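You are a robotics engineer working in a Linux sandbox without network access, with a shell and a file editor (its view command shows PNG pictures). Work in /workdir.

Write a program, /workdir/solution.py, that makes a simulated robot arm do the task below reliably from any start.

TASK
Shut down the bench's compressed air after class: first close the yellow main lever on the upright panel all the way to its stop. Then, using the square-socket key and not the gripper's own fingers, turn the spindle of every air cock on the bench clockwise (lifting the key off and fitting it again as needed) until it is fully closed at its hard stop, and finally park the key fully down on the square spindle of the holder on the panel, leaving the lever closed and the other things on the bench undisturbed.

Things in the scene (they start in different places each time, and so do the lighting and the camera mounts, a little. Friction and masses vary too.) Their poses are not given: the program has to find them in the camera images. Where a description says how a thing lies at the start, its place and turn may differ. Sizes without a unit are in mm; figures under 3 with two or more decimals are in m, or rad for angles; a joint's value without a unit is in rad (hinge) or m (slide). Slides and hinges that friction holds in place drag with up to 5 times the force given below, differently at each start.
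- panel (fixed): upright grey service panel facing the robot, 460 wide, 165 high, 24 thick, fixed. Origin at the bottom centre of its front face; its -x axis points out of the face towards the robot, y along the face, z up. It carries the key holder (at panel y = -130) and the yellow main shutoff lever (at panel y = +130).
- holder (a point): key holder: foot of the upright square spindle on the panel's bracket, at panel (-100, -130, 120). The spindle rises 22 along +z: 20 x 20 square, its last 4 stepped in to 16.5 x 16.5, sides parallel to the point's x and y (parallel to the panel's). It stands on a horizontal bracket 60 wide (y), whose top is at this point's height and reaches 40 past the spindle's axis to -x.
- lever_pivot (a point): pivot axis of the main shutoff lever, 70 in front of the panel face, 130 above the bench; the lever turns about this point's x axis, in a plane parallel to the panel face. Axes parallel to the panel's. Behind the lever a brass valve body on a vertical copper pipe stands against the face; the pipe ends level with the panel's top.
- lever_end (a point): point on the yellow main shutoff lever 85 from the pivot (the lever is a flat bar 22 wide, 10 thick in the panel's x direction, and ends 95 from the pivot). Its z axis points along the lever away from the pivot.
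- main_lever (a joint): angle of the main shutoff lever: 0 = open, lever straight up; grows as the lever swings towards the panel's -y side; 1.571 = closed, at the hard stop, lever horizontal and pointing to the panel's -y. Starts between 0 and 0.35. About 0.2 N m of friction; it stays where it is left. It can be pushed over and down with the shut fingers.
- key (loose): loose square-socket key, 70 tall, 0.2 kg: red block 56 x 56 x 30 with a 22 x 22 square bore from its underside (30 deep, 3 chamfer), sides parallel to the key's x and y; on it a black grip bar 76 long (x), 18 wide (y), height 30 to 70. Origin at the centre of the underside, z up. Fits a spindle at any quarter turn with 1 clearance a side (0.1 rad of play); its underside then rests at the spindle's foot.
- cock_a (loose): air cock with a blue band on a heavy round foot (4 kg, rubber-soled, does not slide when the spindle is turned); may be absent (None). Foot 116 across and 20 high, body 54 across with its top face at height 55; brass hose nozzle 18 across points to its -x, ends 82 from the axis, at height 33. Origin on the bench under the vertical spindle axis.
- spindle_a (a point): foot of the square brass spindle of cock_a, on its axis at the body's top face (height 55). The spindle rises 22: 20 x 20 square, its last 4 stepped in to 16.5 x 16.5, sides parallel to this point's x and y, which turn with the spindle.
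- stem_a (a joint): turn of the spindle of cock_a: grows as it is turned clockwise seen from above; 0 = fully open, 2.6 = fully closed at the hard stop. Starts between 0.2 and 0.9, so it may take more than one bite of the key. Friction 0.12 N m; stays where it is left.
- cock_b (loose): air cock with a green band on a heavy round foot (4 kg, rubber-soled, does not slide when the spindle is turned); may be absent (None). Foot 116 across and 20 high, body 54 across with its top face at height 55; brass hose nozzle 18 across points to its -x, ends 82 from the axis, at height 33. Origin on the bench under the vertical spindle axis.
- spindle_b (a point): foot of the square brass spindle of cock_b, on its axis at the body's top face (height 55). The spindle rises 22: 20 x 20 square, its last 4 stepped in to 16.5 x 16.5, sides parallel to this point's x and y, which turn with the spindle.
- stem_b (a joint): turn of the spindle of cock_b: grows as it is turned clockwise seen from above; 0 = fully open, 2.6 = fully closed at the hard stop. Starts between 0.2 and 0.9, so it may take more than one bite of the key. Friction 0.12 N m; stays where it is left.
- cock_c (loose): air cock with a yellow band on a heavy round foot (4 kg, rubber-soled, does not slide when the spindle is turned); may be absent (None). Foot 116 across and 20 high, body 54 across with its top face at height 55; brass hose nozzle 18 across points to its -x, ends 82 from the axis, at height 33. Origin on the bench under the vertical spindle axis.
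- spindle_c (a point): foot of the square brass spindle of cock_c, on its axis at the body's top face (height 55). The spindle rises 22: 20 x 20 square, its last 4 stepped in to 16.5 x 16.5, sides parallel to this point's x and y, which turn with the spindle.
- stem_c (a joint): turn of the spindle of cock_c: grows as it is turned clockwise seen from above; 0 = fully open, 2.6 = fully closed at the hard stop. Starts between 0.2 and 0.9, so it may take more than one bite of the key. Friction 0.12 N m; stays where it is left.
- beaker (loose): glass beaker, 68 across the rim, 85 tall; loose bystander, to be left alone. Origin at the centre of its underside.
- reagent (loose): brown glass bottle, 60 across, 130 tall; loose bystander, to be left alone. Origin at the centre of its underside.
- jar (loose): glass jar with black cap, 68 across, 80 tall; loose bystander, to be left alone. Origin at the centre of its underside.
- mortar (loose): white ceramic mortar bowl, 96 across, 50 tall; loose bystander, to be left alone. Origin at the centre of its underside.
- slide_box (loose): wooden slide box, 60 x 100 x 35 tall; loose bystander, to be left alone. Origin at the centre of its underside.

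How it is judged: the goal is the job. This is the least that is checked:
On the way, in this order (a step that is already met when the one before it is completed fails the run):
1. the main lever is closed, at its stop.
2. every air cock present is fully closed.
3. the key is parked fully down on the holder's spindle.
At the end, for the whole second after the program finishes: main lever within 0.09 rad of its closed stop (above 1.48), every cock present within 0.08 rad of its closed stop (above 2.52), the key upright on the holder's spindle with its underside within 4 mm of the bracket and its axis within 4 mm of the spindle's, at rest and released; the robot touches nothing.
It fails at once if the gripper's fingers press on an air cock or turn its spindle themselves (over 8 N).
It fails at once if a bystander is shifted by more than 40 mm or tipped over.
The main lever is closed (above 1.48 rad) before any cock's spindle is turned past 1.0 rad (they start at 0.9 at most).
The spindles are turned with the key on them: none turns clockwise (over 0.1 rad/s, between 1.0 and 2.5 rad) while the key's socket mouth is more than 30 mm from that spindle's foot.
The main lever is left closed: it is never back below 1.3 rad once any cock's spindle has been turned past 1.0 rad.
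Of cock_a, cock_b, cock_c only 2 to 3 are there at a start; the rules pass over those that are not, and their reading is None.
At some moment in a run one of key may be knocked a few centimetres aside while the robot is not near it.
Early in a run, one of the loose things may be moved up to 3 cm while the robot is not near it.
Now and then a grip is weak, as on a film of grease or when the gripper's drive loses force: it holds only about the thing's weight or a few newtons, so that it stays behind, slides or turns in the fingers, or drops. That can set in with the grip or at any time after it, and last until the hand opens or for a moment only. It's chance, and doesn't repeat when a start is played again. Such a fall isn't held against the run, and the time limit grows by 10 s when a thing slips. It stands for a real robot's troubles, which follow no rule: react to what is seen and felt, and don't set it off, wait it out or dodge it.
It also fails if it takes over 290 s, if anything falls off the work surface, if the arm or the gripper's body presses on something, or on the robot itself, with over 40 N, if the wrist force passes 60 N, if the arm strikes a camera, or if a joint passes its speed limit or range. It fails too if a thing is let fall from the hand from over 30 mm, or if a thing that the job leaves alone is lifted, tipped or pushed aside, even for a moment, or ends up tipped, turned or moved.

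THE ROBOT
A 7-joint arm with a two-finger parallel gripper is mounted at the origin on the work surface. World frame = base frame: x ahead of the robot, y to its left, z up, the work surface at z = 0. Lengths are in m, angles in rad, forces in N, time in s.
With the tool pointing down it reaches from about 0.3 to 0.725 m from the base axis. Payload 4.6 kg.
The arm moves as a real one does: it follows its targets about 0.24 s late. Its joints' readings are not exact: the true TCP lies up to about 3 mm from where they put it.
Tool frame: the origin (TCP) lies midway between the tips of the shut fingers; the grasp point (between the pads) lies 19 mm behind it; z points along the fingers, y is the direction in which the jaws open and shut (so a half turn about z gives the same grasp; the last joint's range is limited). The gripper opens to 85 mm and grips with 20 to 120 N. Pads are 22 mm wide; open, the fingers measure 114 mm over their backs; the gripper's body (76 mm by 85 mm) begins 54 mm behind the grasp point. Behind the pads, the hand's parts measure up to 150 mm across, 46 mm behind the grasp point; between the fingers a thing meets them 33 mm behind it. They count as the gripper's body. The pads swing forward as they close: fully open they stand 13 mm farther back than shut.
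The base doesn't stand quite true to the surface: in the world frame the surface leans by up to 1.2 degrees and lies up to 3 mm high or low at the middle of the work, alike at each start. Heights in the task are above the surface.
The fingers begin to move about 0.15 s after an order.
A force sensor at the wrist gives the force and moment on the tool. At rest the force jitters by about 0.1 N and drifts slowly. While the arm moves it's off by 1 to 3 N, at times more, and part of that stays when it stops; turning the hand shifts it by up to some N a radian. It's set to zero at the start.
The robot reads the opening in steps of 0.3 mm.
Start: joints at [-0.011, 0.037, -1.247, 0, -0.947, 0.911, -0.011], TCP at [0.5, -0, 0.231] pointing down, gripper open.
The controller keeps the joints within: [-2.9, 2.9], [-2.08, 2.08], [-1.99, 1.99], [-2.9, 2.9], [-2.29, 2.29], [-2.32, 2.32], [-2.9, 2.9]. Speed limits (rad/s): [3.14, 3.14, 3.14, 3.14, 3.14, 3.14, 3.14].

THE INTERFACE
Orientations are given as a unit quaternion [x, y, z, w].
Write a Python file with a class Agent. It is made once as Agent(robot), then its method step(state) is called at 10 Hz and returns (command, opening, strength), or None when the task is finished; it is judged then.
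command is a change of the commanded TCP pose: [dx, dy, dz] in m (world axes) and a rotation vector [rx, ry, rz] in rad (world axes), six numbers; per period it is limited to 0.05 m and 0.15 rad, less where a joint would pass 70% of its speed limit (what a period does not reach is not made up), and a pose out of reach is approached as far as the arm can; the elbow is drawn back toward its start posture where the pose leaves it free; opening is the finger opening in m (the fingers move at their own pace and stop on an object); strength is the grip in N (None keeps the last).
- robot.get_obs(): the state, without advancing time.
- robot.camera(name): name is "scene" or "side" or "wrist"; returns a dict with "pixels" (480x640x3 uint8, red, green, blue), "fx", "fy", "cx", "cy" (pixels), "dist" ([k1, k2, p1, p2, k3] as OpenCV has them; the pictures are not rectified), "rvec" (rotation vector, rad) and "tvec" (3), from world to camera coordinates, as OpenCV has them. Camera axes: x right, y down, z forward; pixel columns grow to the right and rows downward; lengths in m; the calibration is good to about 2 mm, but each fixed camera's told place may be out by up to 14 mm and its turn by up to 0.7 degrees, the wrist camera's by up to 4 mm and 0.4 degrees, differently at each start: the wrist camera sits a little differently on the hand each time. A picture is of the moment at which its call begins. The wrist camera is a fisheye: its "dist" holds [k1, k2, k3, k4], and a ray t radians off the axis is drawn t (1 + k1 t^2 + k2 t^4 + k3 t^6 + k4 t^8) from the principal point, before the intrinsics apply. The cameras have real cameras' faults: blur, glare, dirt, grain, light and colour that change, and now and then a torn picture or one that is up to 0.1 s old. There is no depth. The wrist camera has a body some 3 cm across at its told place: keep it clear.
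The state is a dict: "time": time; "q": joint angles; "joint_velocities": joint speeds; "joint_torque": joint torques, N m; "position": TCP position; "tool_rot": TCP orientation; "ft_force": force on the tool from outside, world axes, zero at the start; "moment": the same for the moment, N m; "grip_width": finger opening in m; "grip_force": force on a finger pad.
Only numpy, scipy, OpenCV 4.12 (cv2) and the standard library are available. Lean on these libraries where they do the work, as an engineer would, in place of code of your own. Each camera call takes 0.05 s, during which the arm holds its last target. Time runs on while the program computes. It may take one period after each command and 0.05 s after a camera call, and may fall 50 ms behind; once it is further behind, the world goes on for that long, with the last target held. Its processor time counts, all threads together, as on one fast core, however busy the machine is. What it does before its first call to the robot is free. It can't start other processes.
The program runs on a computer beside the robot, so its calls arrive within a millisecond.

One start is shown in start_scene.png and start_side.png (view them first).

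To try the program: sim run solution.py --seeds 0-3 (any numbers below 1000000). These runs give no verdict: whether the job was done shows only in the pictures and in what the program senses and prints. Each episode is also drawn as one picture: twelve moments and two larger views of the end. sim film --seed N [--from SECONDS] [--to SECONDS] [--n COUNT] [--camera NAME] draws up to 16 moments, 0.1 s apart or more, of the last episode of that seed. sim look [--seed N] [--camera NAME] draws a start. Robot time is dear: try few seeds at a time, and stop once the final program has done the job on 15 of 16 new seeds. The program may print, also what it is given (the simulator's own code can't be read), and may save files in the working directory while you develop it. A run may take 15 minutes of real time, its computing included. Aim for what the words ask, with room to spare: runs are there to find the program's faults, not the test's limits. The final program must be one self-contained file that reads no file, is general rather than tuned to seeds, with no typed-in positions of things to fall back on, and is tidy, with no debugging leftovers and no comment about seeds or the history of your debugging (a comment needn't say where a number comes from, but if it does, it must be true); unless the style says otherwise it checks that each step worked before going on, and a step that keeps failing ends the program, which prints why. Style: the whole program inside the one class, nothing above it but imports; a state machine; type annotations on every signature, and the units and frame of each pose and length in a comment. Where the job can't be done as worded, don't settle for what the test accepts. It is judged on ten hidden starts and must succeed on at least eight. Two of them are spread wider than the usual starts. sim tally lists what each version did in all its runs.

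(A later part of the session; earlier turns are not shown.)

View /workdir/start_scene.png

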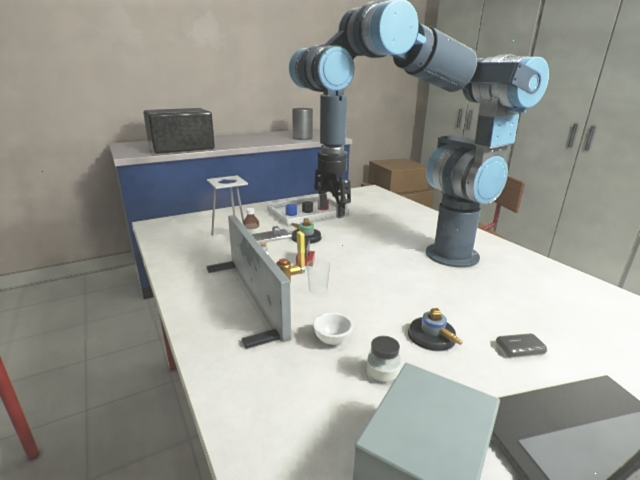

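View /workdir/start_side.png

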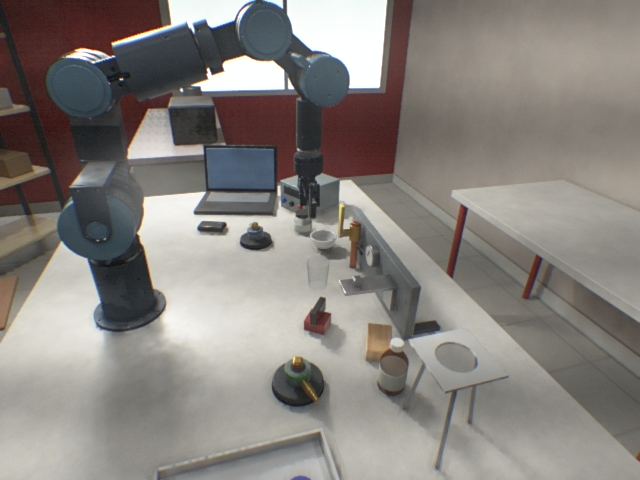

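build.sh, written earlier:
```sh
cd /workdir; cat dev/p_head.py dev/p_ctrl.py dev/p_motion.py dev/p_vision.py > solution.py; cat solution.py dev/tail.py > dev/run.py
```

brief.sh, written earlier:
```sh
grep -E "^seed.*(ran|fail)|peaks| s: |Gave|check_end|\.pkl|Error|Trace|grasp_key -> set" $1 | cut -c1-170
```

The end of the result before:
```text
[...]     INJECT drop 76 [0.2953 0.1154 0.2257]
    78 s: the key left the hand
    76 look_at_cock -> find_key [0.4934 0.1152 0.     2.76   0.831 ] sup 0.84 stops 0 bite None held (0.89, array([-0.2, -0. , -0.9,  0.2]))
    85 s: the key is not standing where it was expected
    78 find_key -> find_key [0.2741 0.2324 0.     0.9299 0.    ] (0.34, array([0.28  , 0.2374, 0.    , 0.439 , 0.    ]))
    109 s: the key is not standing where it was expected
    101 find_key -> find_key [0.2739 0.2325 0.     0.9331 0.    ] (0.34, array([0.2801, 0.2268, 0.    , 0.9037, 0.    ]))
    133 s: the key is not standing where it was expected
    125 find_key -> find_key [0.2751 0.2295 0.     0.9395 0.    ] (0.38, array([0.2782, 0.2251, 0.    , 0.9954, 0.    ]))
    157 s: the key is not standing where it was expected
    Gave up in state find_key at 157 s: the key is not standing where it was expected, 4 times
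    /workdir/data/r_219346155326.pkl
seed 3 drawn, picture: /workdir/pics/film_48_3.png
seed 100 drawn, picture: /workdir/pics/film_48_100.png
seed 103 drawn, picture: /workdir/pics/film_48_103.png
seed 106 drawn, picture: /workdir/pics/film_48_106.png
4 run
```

```bash
cd /workdir && cat dev/p_head.py dev/p_ctrl.py
```

```bash
cd /workdir && cat dev/p_motion.py; cat dev/tail.py dev/build.sh dev/shots.py dev/brief.sh; sed -n '/^Logged=Agent/,$p' dev/drop.py
```

```bash
cd /workdir && cat dev/p_vision.py
```

```text
from collections import Counter
from collections.abc import Generator
from itertools import product
from typing import Any

import cv2
import numpy as np
from scipy import fft, ndimage
from scipy.optimize import least_squares
from scipy.spatial import KDTree
from scipy.spatial.transform import Rotation


class Agent:
    """Closes the main lever, closes every air cock with the key, and parks the key.

    A state machine: each state is a generator method that yields once per control period and
    returns the name of the next state.

    Lengths are in m, angles in rad, forces in N, torques in N m, times in s. Frames:
    - world: the robot's base frame.
    - bench: the world frame leaned and raised so that the work surface is z = 0.
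    - hand: origin at the TCP, z back up the fingers, y along the jaws' travel, x to the camera.
    - panel, cock, key: as in the task; the holder's frame is the panel's moved to HOLDER.
    A thing's pose is (x, y, z, yaw, joint) in the bench frame, where joint is the lever's angle,
    the stem's turn, or the key's pitch in the fingers. A hand pose is (x, y, z, yaw, pitch, roll)
    in the bench frame; with pitch = roll = 0 the fingers point straight down.
    """

    # Boxes as (x0, x1, y0, y1, z0, z1), m. In the panel frame:
    SLAB = (0.0, 0.024, -0.23, 0.23, 0.0, 0.165)
    BRACKET = (-0.14, 0.0, -0.16, -0.10, 0.113, 0.12)
    CLOSED_LEVER = (-0.075, -0.065, 0.035, 0.145, 0.119, 0.141)
    FITTINGS = ((-0.11, -0.09, -0.14, -0.12, 0.12, 0.142),  # holder spindle
                (-0.04, 0.0, -0.135, -0.125, 0.0, 0.113),  # bracket's brace
                (-0.08, -0.04, 0.118, 0.142, 0.118, 0.142),  # lever's shaft
                (-0.042, 0.0, 0.11, 0.15, 0.0, 0.165),  # valve and pipe
                (-0.024, 0.0, -0.03, 0.03, 0.08, 0.15))  # pressure gauge
    LEVER = (-0.005, 0.005, -0.011, 0.011, 0.025, 0.095)  # upright, from the pivot
    # In the key frame:
    KEY_BLOCK = (-0.028, 0.028, -0.028, 0.028, 0.0, 0.03)
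    KEY_BAR = (-0.038, 0.038, -0.009, 0.009, 0.03, 0.07)

    PIVOT = np.array([-0.07, 0.13, 0.13])  # m, panel frame
    HOLDER = np.array([-0.10, -0.13, 0.12])  # m, panel frame
    SEAT = 0.055  # m above the bench, foot of a cock's spindle
    SPINDLE = 0.022  # m, height of a spindle
    HOVER = 0.081  # m above the bench, the key's underside just over a cock's spindle
    STEM_STOP = 2.6  # rad
    PLAY = 0.1  # rad that the key turns on a spindle, from its middle, before it drives it
    QUARTER = np.pi / 2  # rad

    CAMERA_OFFSET = np.array([0.078, -0.0075, 0.0])  # m, hand frame, seen from above
    WRIST_RANGE = 2.75  # rad of hand yaw to either side of the arm's plane
    DEEP_GRIP, HIGH_GRIP = 0.046, 0.054  # m of the TCP above the key's underside
    GRIP_FORCE = 120.0  # N
    SENSOR_HEIGHT = 0.2  # m from the TCP up to the point about which the wrist's moment is given
    HIGH = 0.29  # m, TCP height (bench frame) that clears everything, the open lever too
    LOW = 0.19  # m, TCP height that clears everything once the lever is closed
    CARRY = 0.225  # m, the same with the key in the hand
    # Hand poses (x, y, yaw; m, rad, bench frame) from which the bench is surveyed.
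    SURVEY = ((0.48, 0.0, 0.0), (0.48, 0.0, 1.5), (0.42, 0.24, 0.3), (0.36, 0.0, 0.0),
              (0.42, -0.24, -0.3), (0.48, 0.0, -1.5))

    # Spread of the calibration: camera shift (m) and turn (rad) in the camera frame, and the
    # bench's lean about world x and y (rad) and its height (m).
    CALIB_SIGMA = np.array([0.002] * 3 + [0.004] * 3 + [0.01, 0.01, 0.002])
    CELL = 0.003  # m, side of a cell of the top-down maps
    MAP_ORIGIN = complex(0.17, -0.576)  # m, bench x + iy of the maps' first cell
    MAP_SHAPE = (240, 384)  # cells along bench x and y

    MAX_FAULTS = 4  # of one kind in a row, after which the program gives up

    def __init__(self, robot: Any) -> None:
        self.robot = robot
        self.models = self._build_models()
        self.states = {"survey": self._survey, "close_lever": self._close_lever, "find_key": self._find_key,
                       "grasp_key": self._grasp_key, "set_down": self._set_down, "choose": self._choose,
                       "look_at_cock": self._look_at_cock, "fit_key": self._fit_key, "turn": self._turn,
                       "make_room": self._make_room, "park_key": self._park_key, "check_end": self._check_end}
        self.machine = self._run()
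        self.faults: Counter = Counter()
        self.obs: dict = {}
        self.calib = np.zeros(9)  # laid out as CALIB_SIGMA
        self.sent: tuple[np.ndarray, np.ndarray] | None = None  # commanded TCP place (m) and rotation, world frame
        self.target = np.zeros(6)  # commanded hand pose
        self.opening = 0.085  # m
        self.tare = np.zeros(6)  # force (N) and moment (N m) out of contact, world axes
        self.views: list[dict] = []  # of the survey
        self.panel: np.ndarray | None = None  # pose
        self.structure = np.zeros((0, 3))  # m, bench frame, points on the panel and its fittings
        self.bystanders = np.zeros((0, 3))  # m, bench frame, points on them
        self.obstacles = np.zeros((0, 3))  # m, bench frame, the points that the present plan keeps clear of
        self.cocks: list[dict] = []
        self.key = np.zeros(5)  # pose at which the key was last known to be
        self.carrying = False
        self.grip_height = self.DEEP_GRIP  # m
        self.grip = np.zeros(3)  # m, from the TCP to the held key's origin, along the key's axes
        self.grip_seen = np.zeros(4)  # the same and the key's pitch (rad), as seen when it was grasped
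        self.cock: dict = {}  # the one being worked on
        self.bite: tuple[float, float] | None = None  # hand yaws (rad) at which it starts and must end

    def step(self, state: dict) -> tuple[np.ndarray, float, float] | None:
        """Run the machine for a period; gives the TCP's change of pose (m, rad, world frame)."""
        self.obs = state
        if self.sent is None:
            self._resync()
        if self.carrying and self._holding():
            self.key[:2] = self._measured()[:2]
        if next(self.machine, "finished") == "finished":
            return None
        bench_rot, bench_shift = self._bench(self.calib)
        place = bench_rot @ self.target[:3] + bench_shift
        rot = bench_rot @ self._hand_rot(self.target) * [1, -1, -1]
        command = np.r_[place - self.sent[0], Rotation.from_matrix(rot @ self.sent[1].T).as_rotvec()]
        self.sent = place, rot
        return command, self.opening, self.GRIP_FORCE

    # ------------------------------------------------------------------ the machine

    def _run(self) -> Generator:
        """Go from state to state until the job is done or a step keeps failing."""
        state = "survey"
        try:
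            while state != "done":
                state = yield from self.states[state]()
        except RuntimeError as reason:
            print(f"Gave up in state {state} at {self.obs['time']:.0f} s: {reason}")

    def _fault(self, what: str) -> None:
        """Note that a step failed; ends the program if it keeps failing."""
        self.faults[what] += 1
        print(f"{self.obs['time']:.0f} s: {what}")
        if self.faults[what] >= self.MAX_FAULTS:
            raise RuntimeError(f"{what}, {self.MAX_FAULTS} times")

    def _survey(self) -> Generator:
        """Look over the bench, calibrate the wrist camera, and find the panel, the cocks and the key."""
        self.views = yield from self._sweep()
        self.panel = self._search_panel(self.views)
        found = self._search_cocks(self.views)
        things = [("panel", self.panel, (0.01, 0.01, 0, 0.05, 0.1))]
        things += [("cock", pose, (0.01, 0.01, 0, 0, 0.3)) for score, pose in found if score > 1.2]
        support, self.panel = self._fit(self.views, things, (5, 4, 3, 2, 2, 2), calibrate=True)[0]
        self._resync()
        self.cocks = []
        for score, pose in found:
            fit, pose = self._fit(self.views, [("cock", pose, (0.01, 0.01, 0, 0, 0.3))], (4, 3, 2))[0]
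            if fit < 0.6 and (fit > 0.45 or (fit > 0.3 and score > 0.85)):
                fit, pose, _ = yield from self._measure_cock(pose, self.HIGH, self.target[3])
            if fit >= 0.6 and all(np.linalg.norm(pose[:2] - cock["pose"][:2]) > 0.1 for cock in self.cocks):
                pose[3:] = self._nozzle_yaw(self.views, pose), 0.55
                self.cocks.append({"pose": pose, "status": "open", "stops": 0, "bites": 0})
        if support < 0.5 or not 2 <= len(self.cocks) <= 3:
            self._fault("the survey did not show the panel and two or three cocks")
            return "survey"
        self.key = self._search_key(self.views[2:], 0.0)[1]
        self.obstacles = self.structure = self._panel_points()
        for cock, yaw in product(self.cocks, np.arange(0, np.pi, 0.2)):
            hand = np.r_[cock["pose"][:2], self.SEAT + self.DEEP_GRIP, yaw, 0.0, 0.0]
            if self._clearance(hand, 0.018, None) < 0.006:  # the knuckles must pass over the fittings
                self.grip_height = self.HIGH_GRIP
        self.bystanders = self._search_bystanders(self.views)
        return "close_lever"

    def _close_lever(self) -> Generator:
        """Push the lever over and down with the shut fingers until its stop is felt, then look at it."""
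        self.opening = 0.0
        angle, drag = self.panel[4] - 0.25, [0.0]
        yield from self._travel(self._lever_pose(angle), self.HIGH - 0.03)
        if (yield from self._move(self._lever_pose(angle), 0.08)):
            self._zero_force()
            while angle < 1.72:
                push = np.linalg.norm(self._force())
                if 1.25 < angle < 1.44:
                    drag.append(push)
                if push > (np.median(drag) + 8.0 if angle >= 1.44 else 35.0):
                    break
                angle += 0.045 if angle < 1.36 else 0.012 if angle < 1.48 else 0.005
                self.target = self._lever_pose(angle)
                yield
        yield from self._move(self._lifted(self.target[2] + 0.04), settle=False)
        front = self._place(self.panel, self.PIVOT + [-0.06, -0.05, 0.0])
        view = yield from self._look_from_above(front, self.LOW if angle > 1.48 else self.HIGH, self.panel[3])
        self.panel[4] = self._lever_angle([view], self.panel)
        self.panel[4] = self._fit([view], [("panel", self.panel, (0, 0, 0, 0, 0.1))], (3, 2))[0][1][4]
        if not (1.48 < angle < 1.72 and self.panel[4] > 1.46):
            self._fault("the lever did not reach its stop")
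            return "close_lever"
        return "find_key"

    def _find_key(self) -> Generator:
        """Measure the key where it was last known to be; if it is not there, search the whole bench."""
        self.opening, self.carrying = 0.04, False
        for _ in range(2):
            near = self.key
            support, key = yield from self._measure_key(near)
            if support > 0.55:
                self.key = key
                if np.linalg.norm(key[:2] - near[:2]) < 0.02:
                    return "grasp_key"
        self._fault("the key is not standing where it was expected")
        views = yield from self._sweep()
        self.key = self._locate_key(views, (0.0, self.SEAT, self.HOLDER[2]))[1]
        return "find_key"

    def _grasp_key(self) -> Generator:
        """Take the key by its bar and lift it; a skew grasp only serves to move it into the open."""
        plan = self._plan_grasp()
        if plan is None:
            raise RuntimeError("the hand cannot get at the key without hitting something")
        self.opening = plan["opening"]
        yield from self._travel(plan["way_in"][0], max(self.LOW, plan["way_in"][0][2]))
        reached = yield from self._follow(plan["way_in"][:-1], 0.1 if plan["plain"] else 0.05)
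        view = yield from self._look()
        support, key = self._fit([view], [("key", self.key, (0.01, 0.01, 0, 0.1, 0))], (4, 3, 2))[0]
        hidden = self._behind_panel(self._edges("key", self.key)[:, 0], self._eye(view)).mean() > 0.3
        still = hidden or (support > 0.45 and np.linalg.norm(key[:2] - self.key[:2]) < 0.005)
        if not (reached and still and (yield from self._move(plan["way_in"][-1], 0.007 if hidden else 0.03))):
            yield from self._follow(plan["way_in"][-2::-1], 0.08)
            self._fault("the key moved, or the way to it was not free")
            return "find_key"
        self._zero_force()
        self.opening, self.grip = 0.0, plan["grip"]
        for _ in range(9):
            self._comply()
            yield
        self.carrying = True
        self.grip_seen = self._held_key((yield from self._look()))[1]
        yield from self._draw_off(plan["way_out"][0][2])
        yield from self._follow(plan["way_out"], 0.12 if plan["plain"] else 0.05)
        if not plan["plain"] and self._holding():
            return "set_down"
        return self._grip_trouble((yield from self._look())) or "choose"

    def _grip_trouble(self, view: dict) -> str | None:
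        """The state that mends the grip, if the key is not in the hand as it was grasped."""
        if self.obs["grip_width"] < 0.012:
            self._fault("the key left the hand")
            return "find_key"
        support, seen = self._held_key(view)
        if self._holding() and support > 0.45 and (abs(seen - self.grip_seen) < [0.003, 0.003, 0.005, 0.11]).all():
            return None
        self._fault("the key shifted in the fingers")
        self.grip[2] = min(self.grip[2], seen[2]) if support > 0.45 else -0.07
        return "set_down"

    def _set_down(self) -> Generator:
        """Stand the key on a free part of the bench and let go, so that it can be grasped afresh."""
        place = self._free_place()
        yaw = np.clip(self.target[3], *self._yaw_range(place, 2.0))
        hand = self._hand_at(place, 0.01, yaw)
        hand[4] = self.target[4]
        yield from self._travel(hand, self.CARRY)
        if self.obs["grip_width"] > 0.012 and (yield from self._move(hand, 0.08)):
            self._zero_force()
            yield from self._lower(0.036, 0.0)
        if self.obs["grip_width"] > 0.012:
            self.key = np.r_[place[:2], 0.0, yaw, 0.0]
        yield from self._release()
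        return "find_key"

    def _choose(self) -> Generator:
        """Go on with the nearest cock that is still open, or park the key when there is none."""
        yield
        waiting = [cock for cock in self.cocks if cock["status"] == "open"]
        if not waiting:
            return "park_key"
        self.cock = waiting[np.argmin([np.linalg.norm(cock["pose"][:2] - self.target[:2]) for cock in waiting])]
        return "look_at_cock"

    def _look_at_cock(self) -> Generator:
        """Measure the cock and its spindle; note it as closed, or plan the next bite."""
        cock = self.cock
        yaw = self.target[3] if cock["bites"] else self._yaw_range(cock["pose"], 1.2)[1]
< truncated lines 276-390 >
...0, 0.004, 0))], (3, 2, 2))[0]
        holder = seen if support > 0.4 else holder
        hover = self._hand_at(holder, holder[2] + self.SPINDLE + 0.006, yaw)
        yield from self._travel(hover, self.CARRY)
        self.key[2] = holder[2]
        if (yield from self._move(hover, 0.03)) and (yield from self._slide_on(holder[2])):
            self.target[2] = self._measured()[2] + 0.0003
            yield from self._wait(3)
            yield from self._release()
            self.key = np.r_[holder[:3], yaw, 0.0]
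            yield from self._move(self._lifted(self.CARRY), 0.06)
            return "check_end"
        yield from self._draw_off(hover[2])
        self._fault("the key did not go onto the holder")
        return "set_down" if self.faults["the key did not go onto the holder"] == 2 else "park_key"

    def _check_end(self) -> Generator:
        """See that the key sits on the holder, and say so if a cock had to be left open."""
        support, key = yield from self._measure_key(self.key)
        if support < 0.5 or np.linalg.norm(key[:3] - self.key[:3]) > 0.006:
            self._fault("the key is not seen sitting on the holder")
            return "find_key"
        for cock in self.cocks:
            if cock["status"] != "closed":
                raise RuntimeError(f"the cock at {cock['pose'][:2].round(3)} m is still open: it stands "
                                   "so close to the panel's fittings that the key cannot turn it")
        return "done"

    # ------------------------------------------------------------------ measuring

    def _measure_cock(self, near: np.ndarray, height: float, yaw: float) -> Generator:
        """Look at a cock from above (TCP height in m, yaw in rad); gives support, its pose, and the view."""
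        for _ in range(2):
            view = yield from self._look_from_above(near, height, yaw)
            support, pose = self._fit([view], [("cock", near, (0.01, 0.01, 0, 0, 0))], (4, 3, 2, 2))[0]
            if support > 0.65:
                break
            others = [cock["pose"] for cock in self.cocks if cock is not self.cock]
            moved = [found for _, found in self._search_cocks([view]) if np.linalg.norm(found[:2] - near[:2]) < 0.12
                     and all(np.linalg.norm(found[:2] - other[:2]) > 0.08 for other in others)]
            if not moved:
                break
            near = np.r_[moved[0][:2], near[2:]]
        if not self._behind_panel(self._place(pose, np.array([[-0.055, 0.0, 0.034]])), self._eye(view))[0]:
            pose[3] = self._nozzle_yaw([view], pose)
        pose[4] += self._wrap(pose[3] - self._spindle_yaw(view, pose) - pose[4], self.QUARTER)
        support, pose = self._fit([view], [("cock", pose, (0.002, 0.002, 0, 0, 0))], (2, 1.5))[0]
        return support, pose, view

    def _measure_key(self, near: np.ndarray) -> Generator:
        """Look at the key from two places about a pose; gives support and its pose."""
        height = self.LOW if near[2] < 0.1 else self.CARRY
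        offset = [-0.08, 0.0, 0.0] if np.linalg.norm(near[:2]) > 0.45 else [0.0, -0.08 * np.sign(near[1]), 0.0]
        aside = self._place(np.r_[near[:3], self.panel[3]], np.array(offset))
        views = [(yield from self._look_from_above(aside, height, self.target[3])),
                 (yield from self._look_from_above(near, height, self.target[3]))]
        return self._locate_key(views, (0.0, near[2]) if near[2] > 0.01 else (0.0,))

    def _locate_key(self, views: list[dict], heights: tuple) -> tuple[float, np.ndarray]:
        """Support and pose of the key, standing at about one of the heights (m above the bench)."""
        fits = [self._fit(views, [("key", self._search_key(views, height)[1], (0.01, 0.01, 0.005, 0.1, 0))],
                          (6, 4, 3, 2, 2))[0] for height in heights]
        support, key = fits[np.argmax([fit[0] for fit in fits])]
        for level in heights:
            if abs(key[2] - level) < 0.011:
                return self._fit(views[-1:], [("key", np.r_[key[:2], level, key[3:]], (0.005, 0.005, 0, 0.1, 0))], (2, 2))[0]
        return support, key

    # ------------------------------------------------------------------ clearance planning

    def _panel_points(self) -> np.ndarray:
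        """Points (m, bench frame) on the faces of the panel and its fittings, the lever being closed."""
        clouds = []
        for box in (self.SLAB, self.BRACKET, self.CLOSED_LEVER, *self.FITTINGS):
            limits = np.reshape(box, (3, 2))
            axes = [np.linspace(low, high, int(np.ceil((high - low) / 0.006)) + 1) for low, high in limits]
            points = np.stack(np.meshgrid(*axes), -1).reshape(-1, 3)
            clouds.append(points[np.isclose(points[..., None], limits).any((1, 2)) & (points[:, 2] > 0.04)])
        return self._place(self.panel, np.concatenate(clouds))

    def _cock_points(self, pose: np.ndarray) -> np.ndarray:
        """Points (m, bench frame) around the foot, body, spindle and nozzle of a cock at pose."""
        rims = [self._rim_edges(*rim, 1.0)[:, 0] for rim in ((0.058, 0.02, 48), (0.029, 0.055, 24), (0.014, 0.077, 12))]
        nozzle = self._box_edges((-0.082, -0.03, -0.009, 0.009, 0.024, 0.04), 0.006, True)[:, 0]
        return self._place(pose, np.concatenate(rims + [nozzle]))

    def _all_points(self, without: np.ndarray) -> np.ndarray:
        """Points (m, bench frame) on everything but a cock that stands at the pose without."""
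        cocks = [self._cock_points(cock["pose"]) for cock in self.cocks
                 if np.linalg.norm(cock["pose"][:2] - without[:2]) > 0.02]
        return np.concatenate([self.structure, self.bystanders, *cocks])

    @staticmethod
    def _hand_boxes(opening: float) -> list[tuple]:
        """Boxes (m, hand frame) around the fingers, their linkage, the body and the camera."""
        half = opening / 2
        steps = ((0.011, half + 0.0145, 0.0, 0.039), (0.012, half + 0.035, 0.039, 0.05),
                 (0.012, min(half + 0.045, 0.075), 0.05, 0.06), (0.012, min(half + 0.055, 0.075), 0.06, 0.07),
                 (0.012, 0.063 + half * 0.28, 0.07, 0.11), (0.0195, half + 0.02, 0.046, 0.075),
                 (0.038, 0.0425, 0.073, 0.3))
        return [(-x, x, -y, y, z0, z1) for x, y, z0, z1 in steps] + [(0.03, 0.1, -0.03, 0.02, 0.122, 0.17)]

    def _clearance(self, hand: np.ndarray, opening: float, grip: np.ndarray | None) -> float:
        """Gap (m, at most 0.02) between the obstacles and the hand at a pose, with the key if grip is given."""
        points = self.obstacles[np.linalg.norm(self.obstacles[:, :2] - hand[:2], axis=1) < 0.16] - hand[:3]
        bodies = [(points @ self._hand_rot(hand), self._hand_boxes(opening))]
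        if grip is not None:
            bodies.append((points @ self._rot("z", hand[3]) - grip, [self.KEY_BLOCK, self.KEY_BAR]))
        gap = 0.02
        for local, boxes in bodies:
            limits = np.reshape(boxes, (-1, 3, 2))
            local = local[((local > limits[..., 0].min(0) - gap) & (local < limits[..., 1].max(0) + gap)).all(1)]
            outside = np.maximum(limits[..., 0] - local[:, None], local[:, None] - limits[..., 1])
            distance = np.linalg.norm(np.maximum(outside, 0.0), axis=2) + np.minimum(outside.max(2), 0.0)
            gap = distance.min(initial=gap)
        return float(gap)

    def _way_up(self, hand: np.ndarray, opening: float, grip: np.ndarray | None) -> tuple[float, list[np.ndarray]]:
        """Gap (m) and hand poses of the best way from a pose to carrying height: aside if need be, then up."""
        best: tuple[float, list[np.ndarray]] = (-np.inf, [])
        asides = [0j] + [length * np.exp(0.25j * np.pi * eighth + 1j * self.panel[3])
                         for length in (0.012, 0.025, 0.045) for eighth in range(8)]
        for aside in asides:
            corner = hand + [aside.real, aside.imag, 0, 0, 0, 0]
            top = np.r_[corner[:2], max(self.CARRY, hand[2]), corner[3:]]
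            gap = 0.02
            for pose in np.r_[np.linspace(corner, top, 14), np.linspace(hand, corner, 4)]:
                gap = min(gap, self._clearance(pose, opening, grip))
                if gap < best[0] + 0.001:
                    break
            else:
                best = gap, [hand, corner, top]
            if best[0] > min(0.006, self._clearance(hand, opening, grip) - 0.001):
                break
        return best

    def _plan_grasp(self) -> dict | None:
        """The plainest grasp of the key that has room, with the ways in and out.

        Close to an obstacle the hand may hold the bar higher or off its middle, lean about the
        jaws' axis, or come twisted against the bar, which the closing fingers then turn into line.
        """
        options = []
        for flip, twist, along, height, pitch in product(
                (-2, -1, 0, 1, 2), (0, 0.3, -0.3, 0.55, -0.55, 0.8, -0.8), (0, 0.013, -0.013, 0.025, -0.025),
                {self.grip_height, self.HIGH_GRIP}, (0, 0.2, -0.2, 0.4, -0.4, 0.6, -0.6)):
            yaw = self.key[3] + flip * np.pi + twist
            turned = abs(yaw - self._yaw_range(self.key, 0.0)[0])
            if turned < 2.4 and not (twist and abs(along) > 0.02):
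                skew = abs(twist) + 20 * abs(along) + 20 * (height - self.grip_height) + 1.5 * abs(pitch)
                options.append((skew + 0.01 * turned, skew, yaw, twist, along, height, pitch))
        everything = self._all_points(self.key)
        for margin, self.obstacles in ((0.005, everything), (0.002, everything), (0.002, self.structure)):
            for _, skew, yaw, twist, along, height, pitch in sorted(options):
                opening = 0.018 / np.cos(twist) + 0.022 * np.tan(abs(twist)) + (0.012 if skew else 0.016)
                hand = np.r_[self._place(self.key, np.array([along, 0.0, height])), yaw, pitch, 0.0]
                risen = hand + [0, 0, 0.076 - height + 0.011 * abs(pitch), 0, 0, 0]
                grip = np.array([-along * np.sign(np.cos(yaw - self.key[3])), 0.0, -height])
                if any(self._clearance(pose, opening, None) < margin for pose in np.linspace(hand, risen, 3)):
                    continue
                gap_in, way_in = self._way_up(risen, opening, None)
                gap_out, way_out = self._way_up(hand + [0, 0, 0.025, 0, 0, 0], 0.018, grip)
                if min(gap_in, gap_out) >= margin:
                    return {"plain": not skew, "opening": opening, "grip": grip,
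                            "way_in": way_in[::-1] + [hand], "way_out": way_out}
        return None

    def _plan_bite(self, cock: np.ndarray) -> tuple[float, float] | None:
        """Hand yaws (rad) at which to fit the key on a cock and beyond which not to turn it."""
        self.obstacles = self.structure
        low, high = self._yaw_range(cock, self.WRIST_RANGE)
        yaws = np.arange(high, low, -0.03)
        gaps = np.array([self._clearance(self._hand_at(cock, self.SEAT, yaw), 0.018, self.grip) for yaw in yaws])
        needed = self.STEM_STOP - cock[4] + self.PLAY
        first = high - (high - (cock[3] - cock[4])) % self.QUARTER
        for margin in (0.005, 0.0025):
            windows, bites = ndimage.label(gaps > margin)[0], []
            for start in np.arange(first, low, -self.QUARTER):
                window = windows[np.argmin(abs(yaws - start))]
                span = yaws[windows == window]
                end = max(span.min(), start - needed - 0.3)
                hover = self._hand_at(cock, self.HOVER, start)
                finishes = start - end > needed + 0.06
                repeats = np.ptp(span) > self.QUARTER + self.PLAY and start - end > 3 * self.PLAY
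                if window and (finishes or repeats) and self._way_up(hover, 0.018, self.grip)[0] > 0.002:
                    bites.append((min(start - end, needed + 0.29), -abs(start - self.target[3]), start, end))
            if bites:
                return max(bites)[2:]
        return None

    def _plan_push(self, cock: np.ndarray) -> dict | None:
        """The shortest straight push that leaves room for the key around a cock and meets nothing."""
        self.obstacles = self._all_points(cock)
        low = KDTree(self.obstacles[self.obstacles[:, 2] < 0.07, :2])
        high = KDTree(self.structure[self.structure[:, 2] < 0.145, :2])
        outline, pushes = self._cock_points(cock)[:, :2], []
        least = min(0.006, low.query(outline)[0].min() - 0.001)
        for heading in np.arange(0, 2 * np.pi, 0.06):
            for length in np.arange(0.005, 0.14, 0.005):
                shift = length * np.array([np.cos(heading), np.sin(heading)])
                if low.query(outline + shift)[0].min() < least:
                    break
                if high.query(cock[:2] + shift)[0] > 0.046:
                    pushes.append((length, heading))
                    break
        middle = self._yaw_range(cock, 0.0)[0]
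        # The lower the key, the less the push twists it in the fingers; the highest clears the nozzle.
        for (margin, height), (length, heading), aside, quarter in product(
                ((0.003, 0.034), (0.003, 0.045), (0.0, 0.045)), sorted(pushes),
                (0.0, 0.012, -0.012, 0.022, -0.022), (1, 3, 0, 2)):
            frame = np.r_[cock[:3], heading]
            yaw = middle + self._wrap(heading + quarter * self.QUARTER - middle, 2 * np.pi)
            nozzle = -np.exp(1j * (cock[3] - heading)) * np.linspace(0.03, 0.082, 8)
            on_nozzle = ((nozzle.real < -0.012) & (abs(nozzle.imag - aside) < 0.043)).any()
            if abs(yaw - middle) > self.WRIST_RANGE or (on_nozzle and height < 0.045):
                continue
            start, rest, end = (self._hand_at(self._place(frame, np.array([along, aside, 0.0])), height, yaw)
                                for along in (-0.06, length - 0.063, length - 0.05))
            if any(self._clearance(pose, 0.018, self.grip) < margin for pose in np.linspace(start, end, 8)):
                continue
            gap, way_in = self._way_up(start, 0.018, self.grip)
            from_behind = (way_in[1] - start)[:2] @ (end - start)[:2] <= 0.0
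            if from_behind and min(gap, self._way_up(rest, 0.018, self.grip)[0]) >= margin:
                return {"way_in": way_in[::-1], "end": end}
        return None

    def _free_place(self) -> np.ndarray:
        """A place (m, bench frame) near the hand with nothing but bare bench around it in the survey."""
        clutter = np.maximum(*(abs(self._top_maps(self.views, height)["edge"]) for height in (0.01, 0.07)))
        clutter = ndimage.maximum_filter(ndimage.gaussian_filter(clutter, 2.0), round(0.16 / self.CELL))
        places = self._map_places()
        cost = clutter + 0.3 * abs(places - complex(*self.target[:2])) + 1.0 * abs(places)
        cost[(abs(places) < 0.35) | (abs(np.angle(places)) > 0.8)] = np.inf
        place = places.flat[np.argmin(cost)]
        return np.array([place.real, place.imag, 0.0])
```

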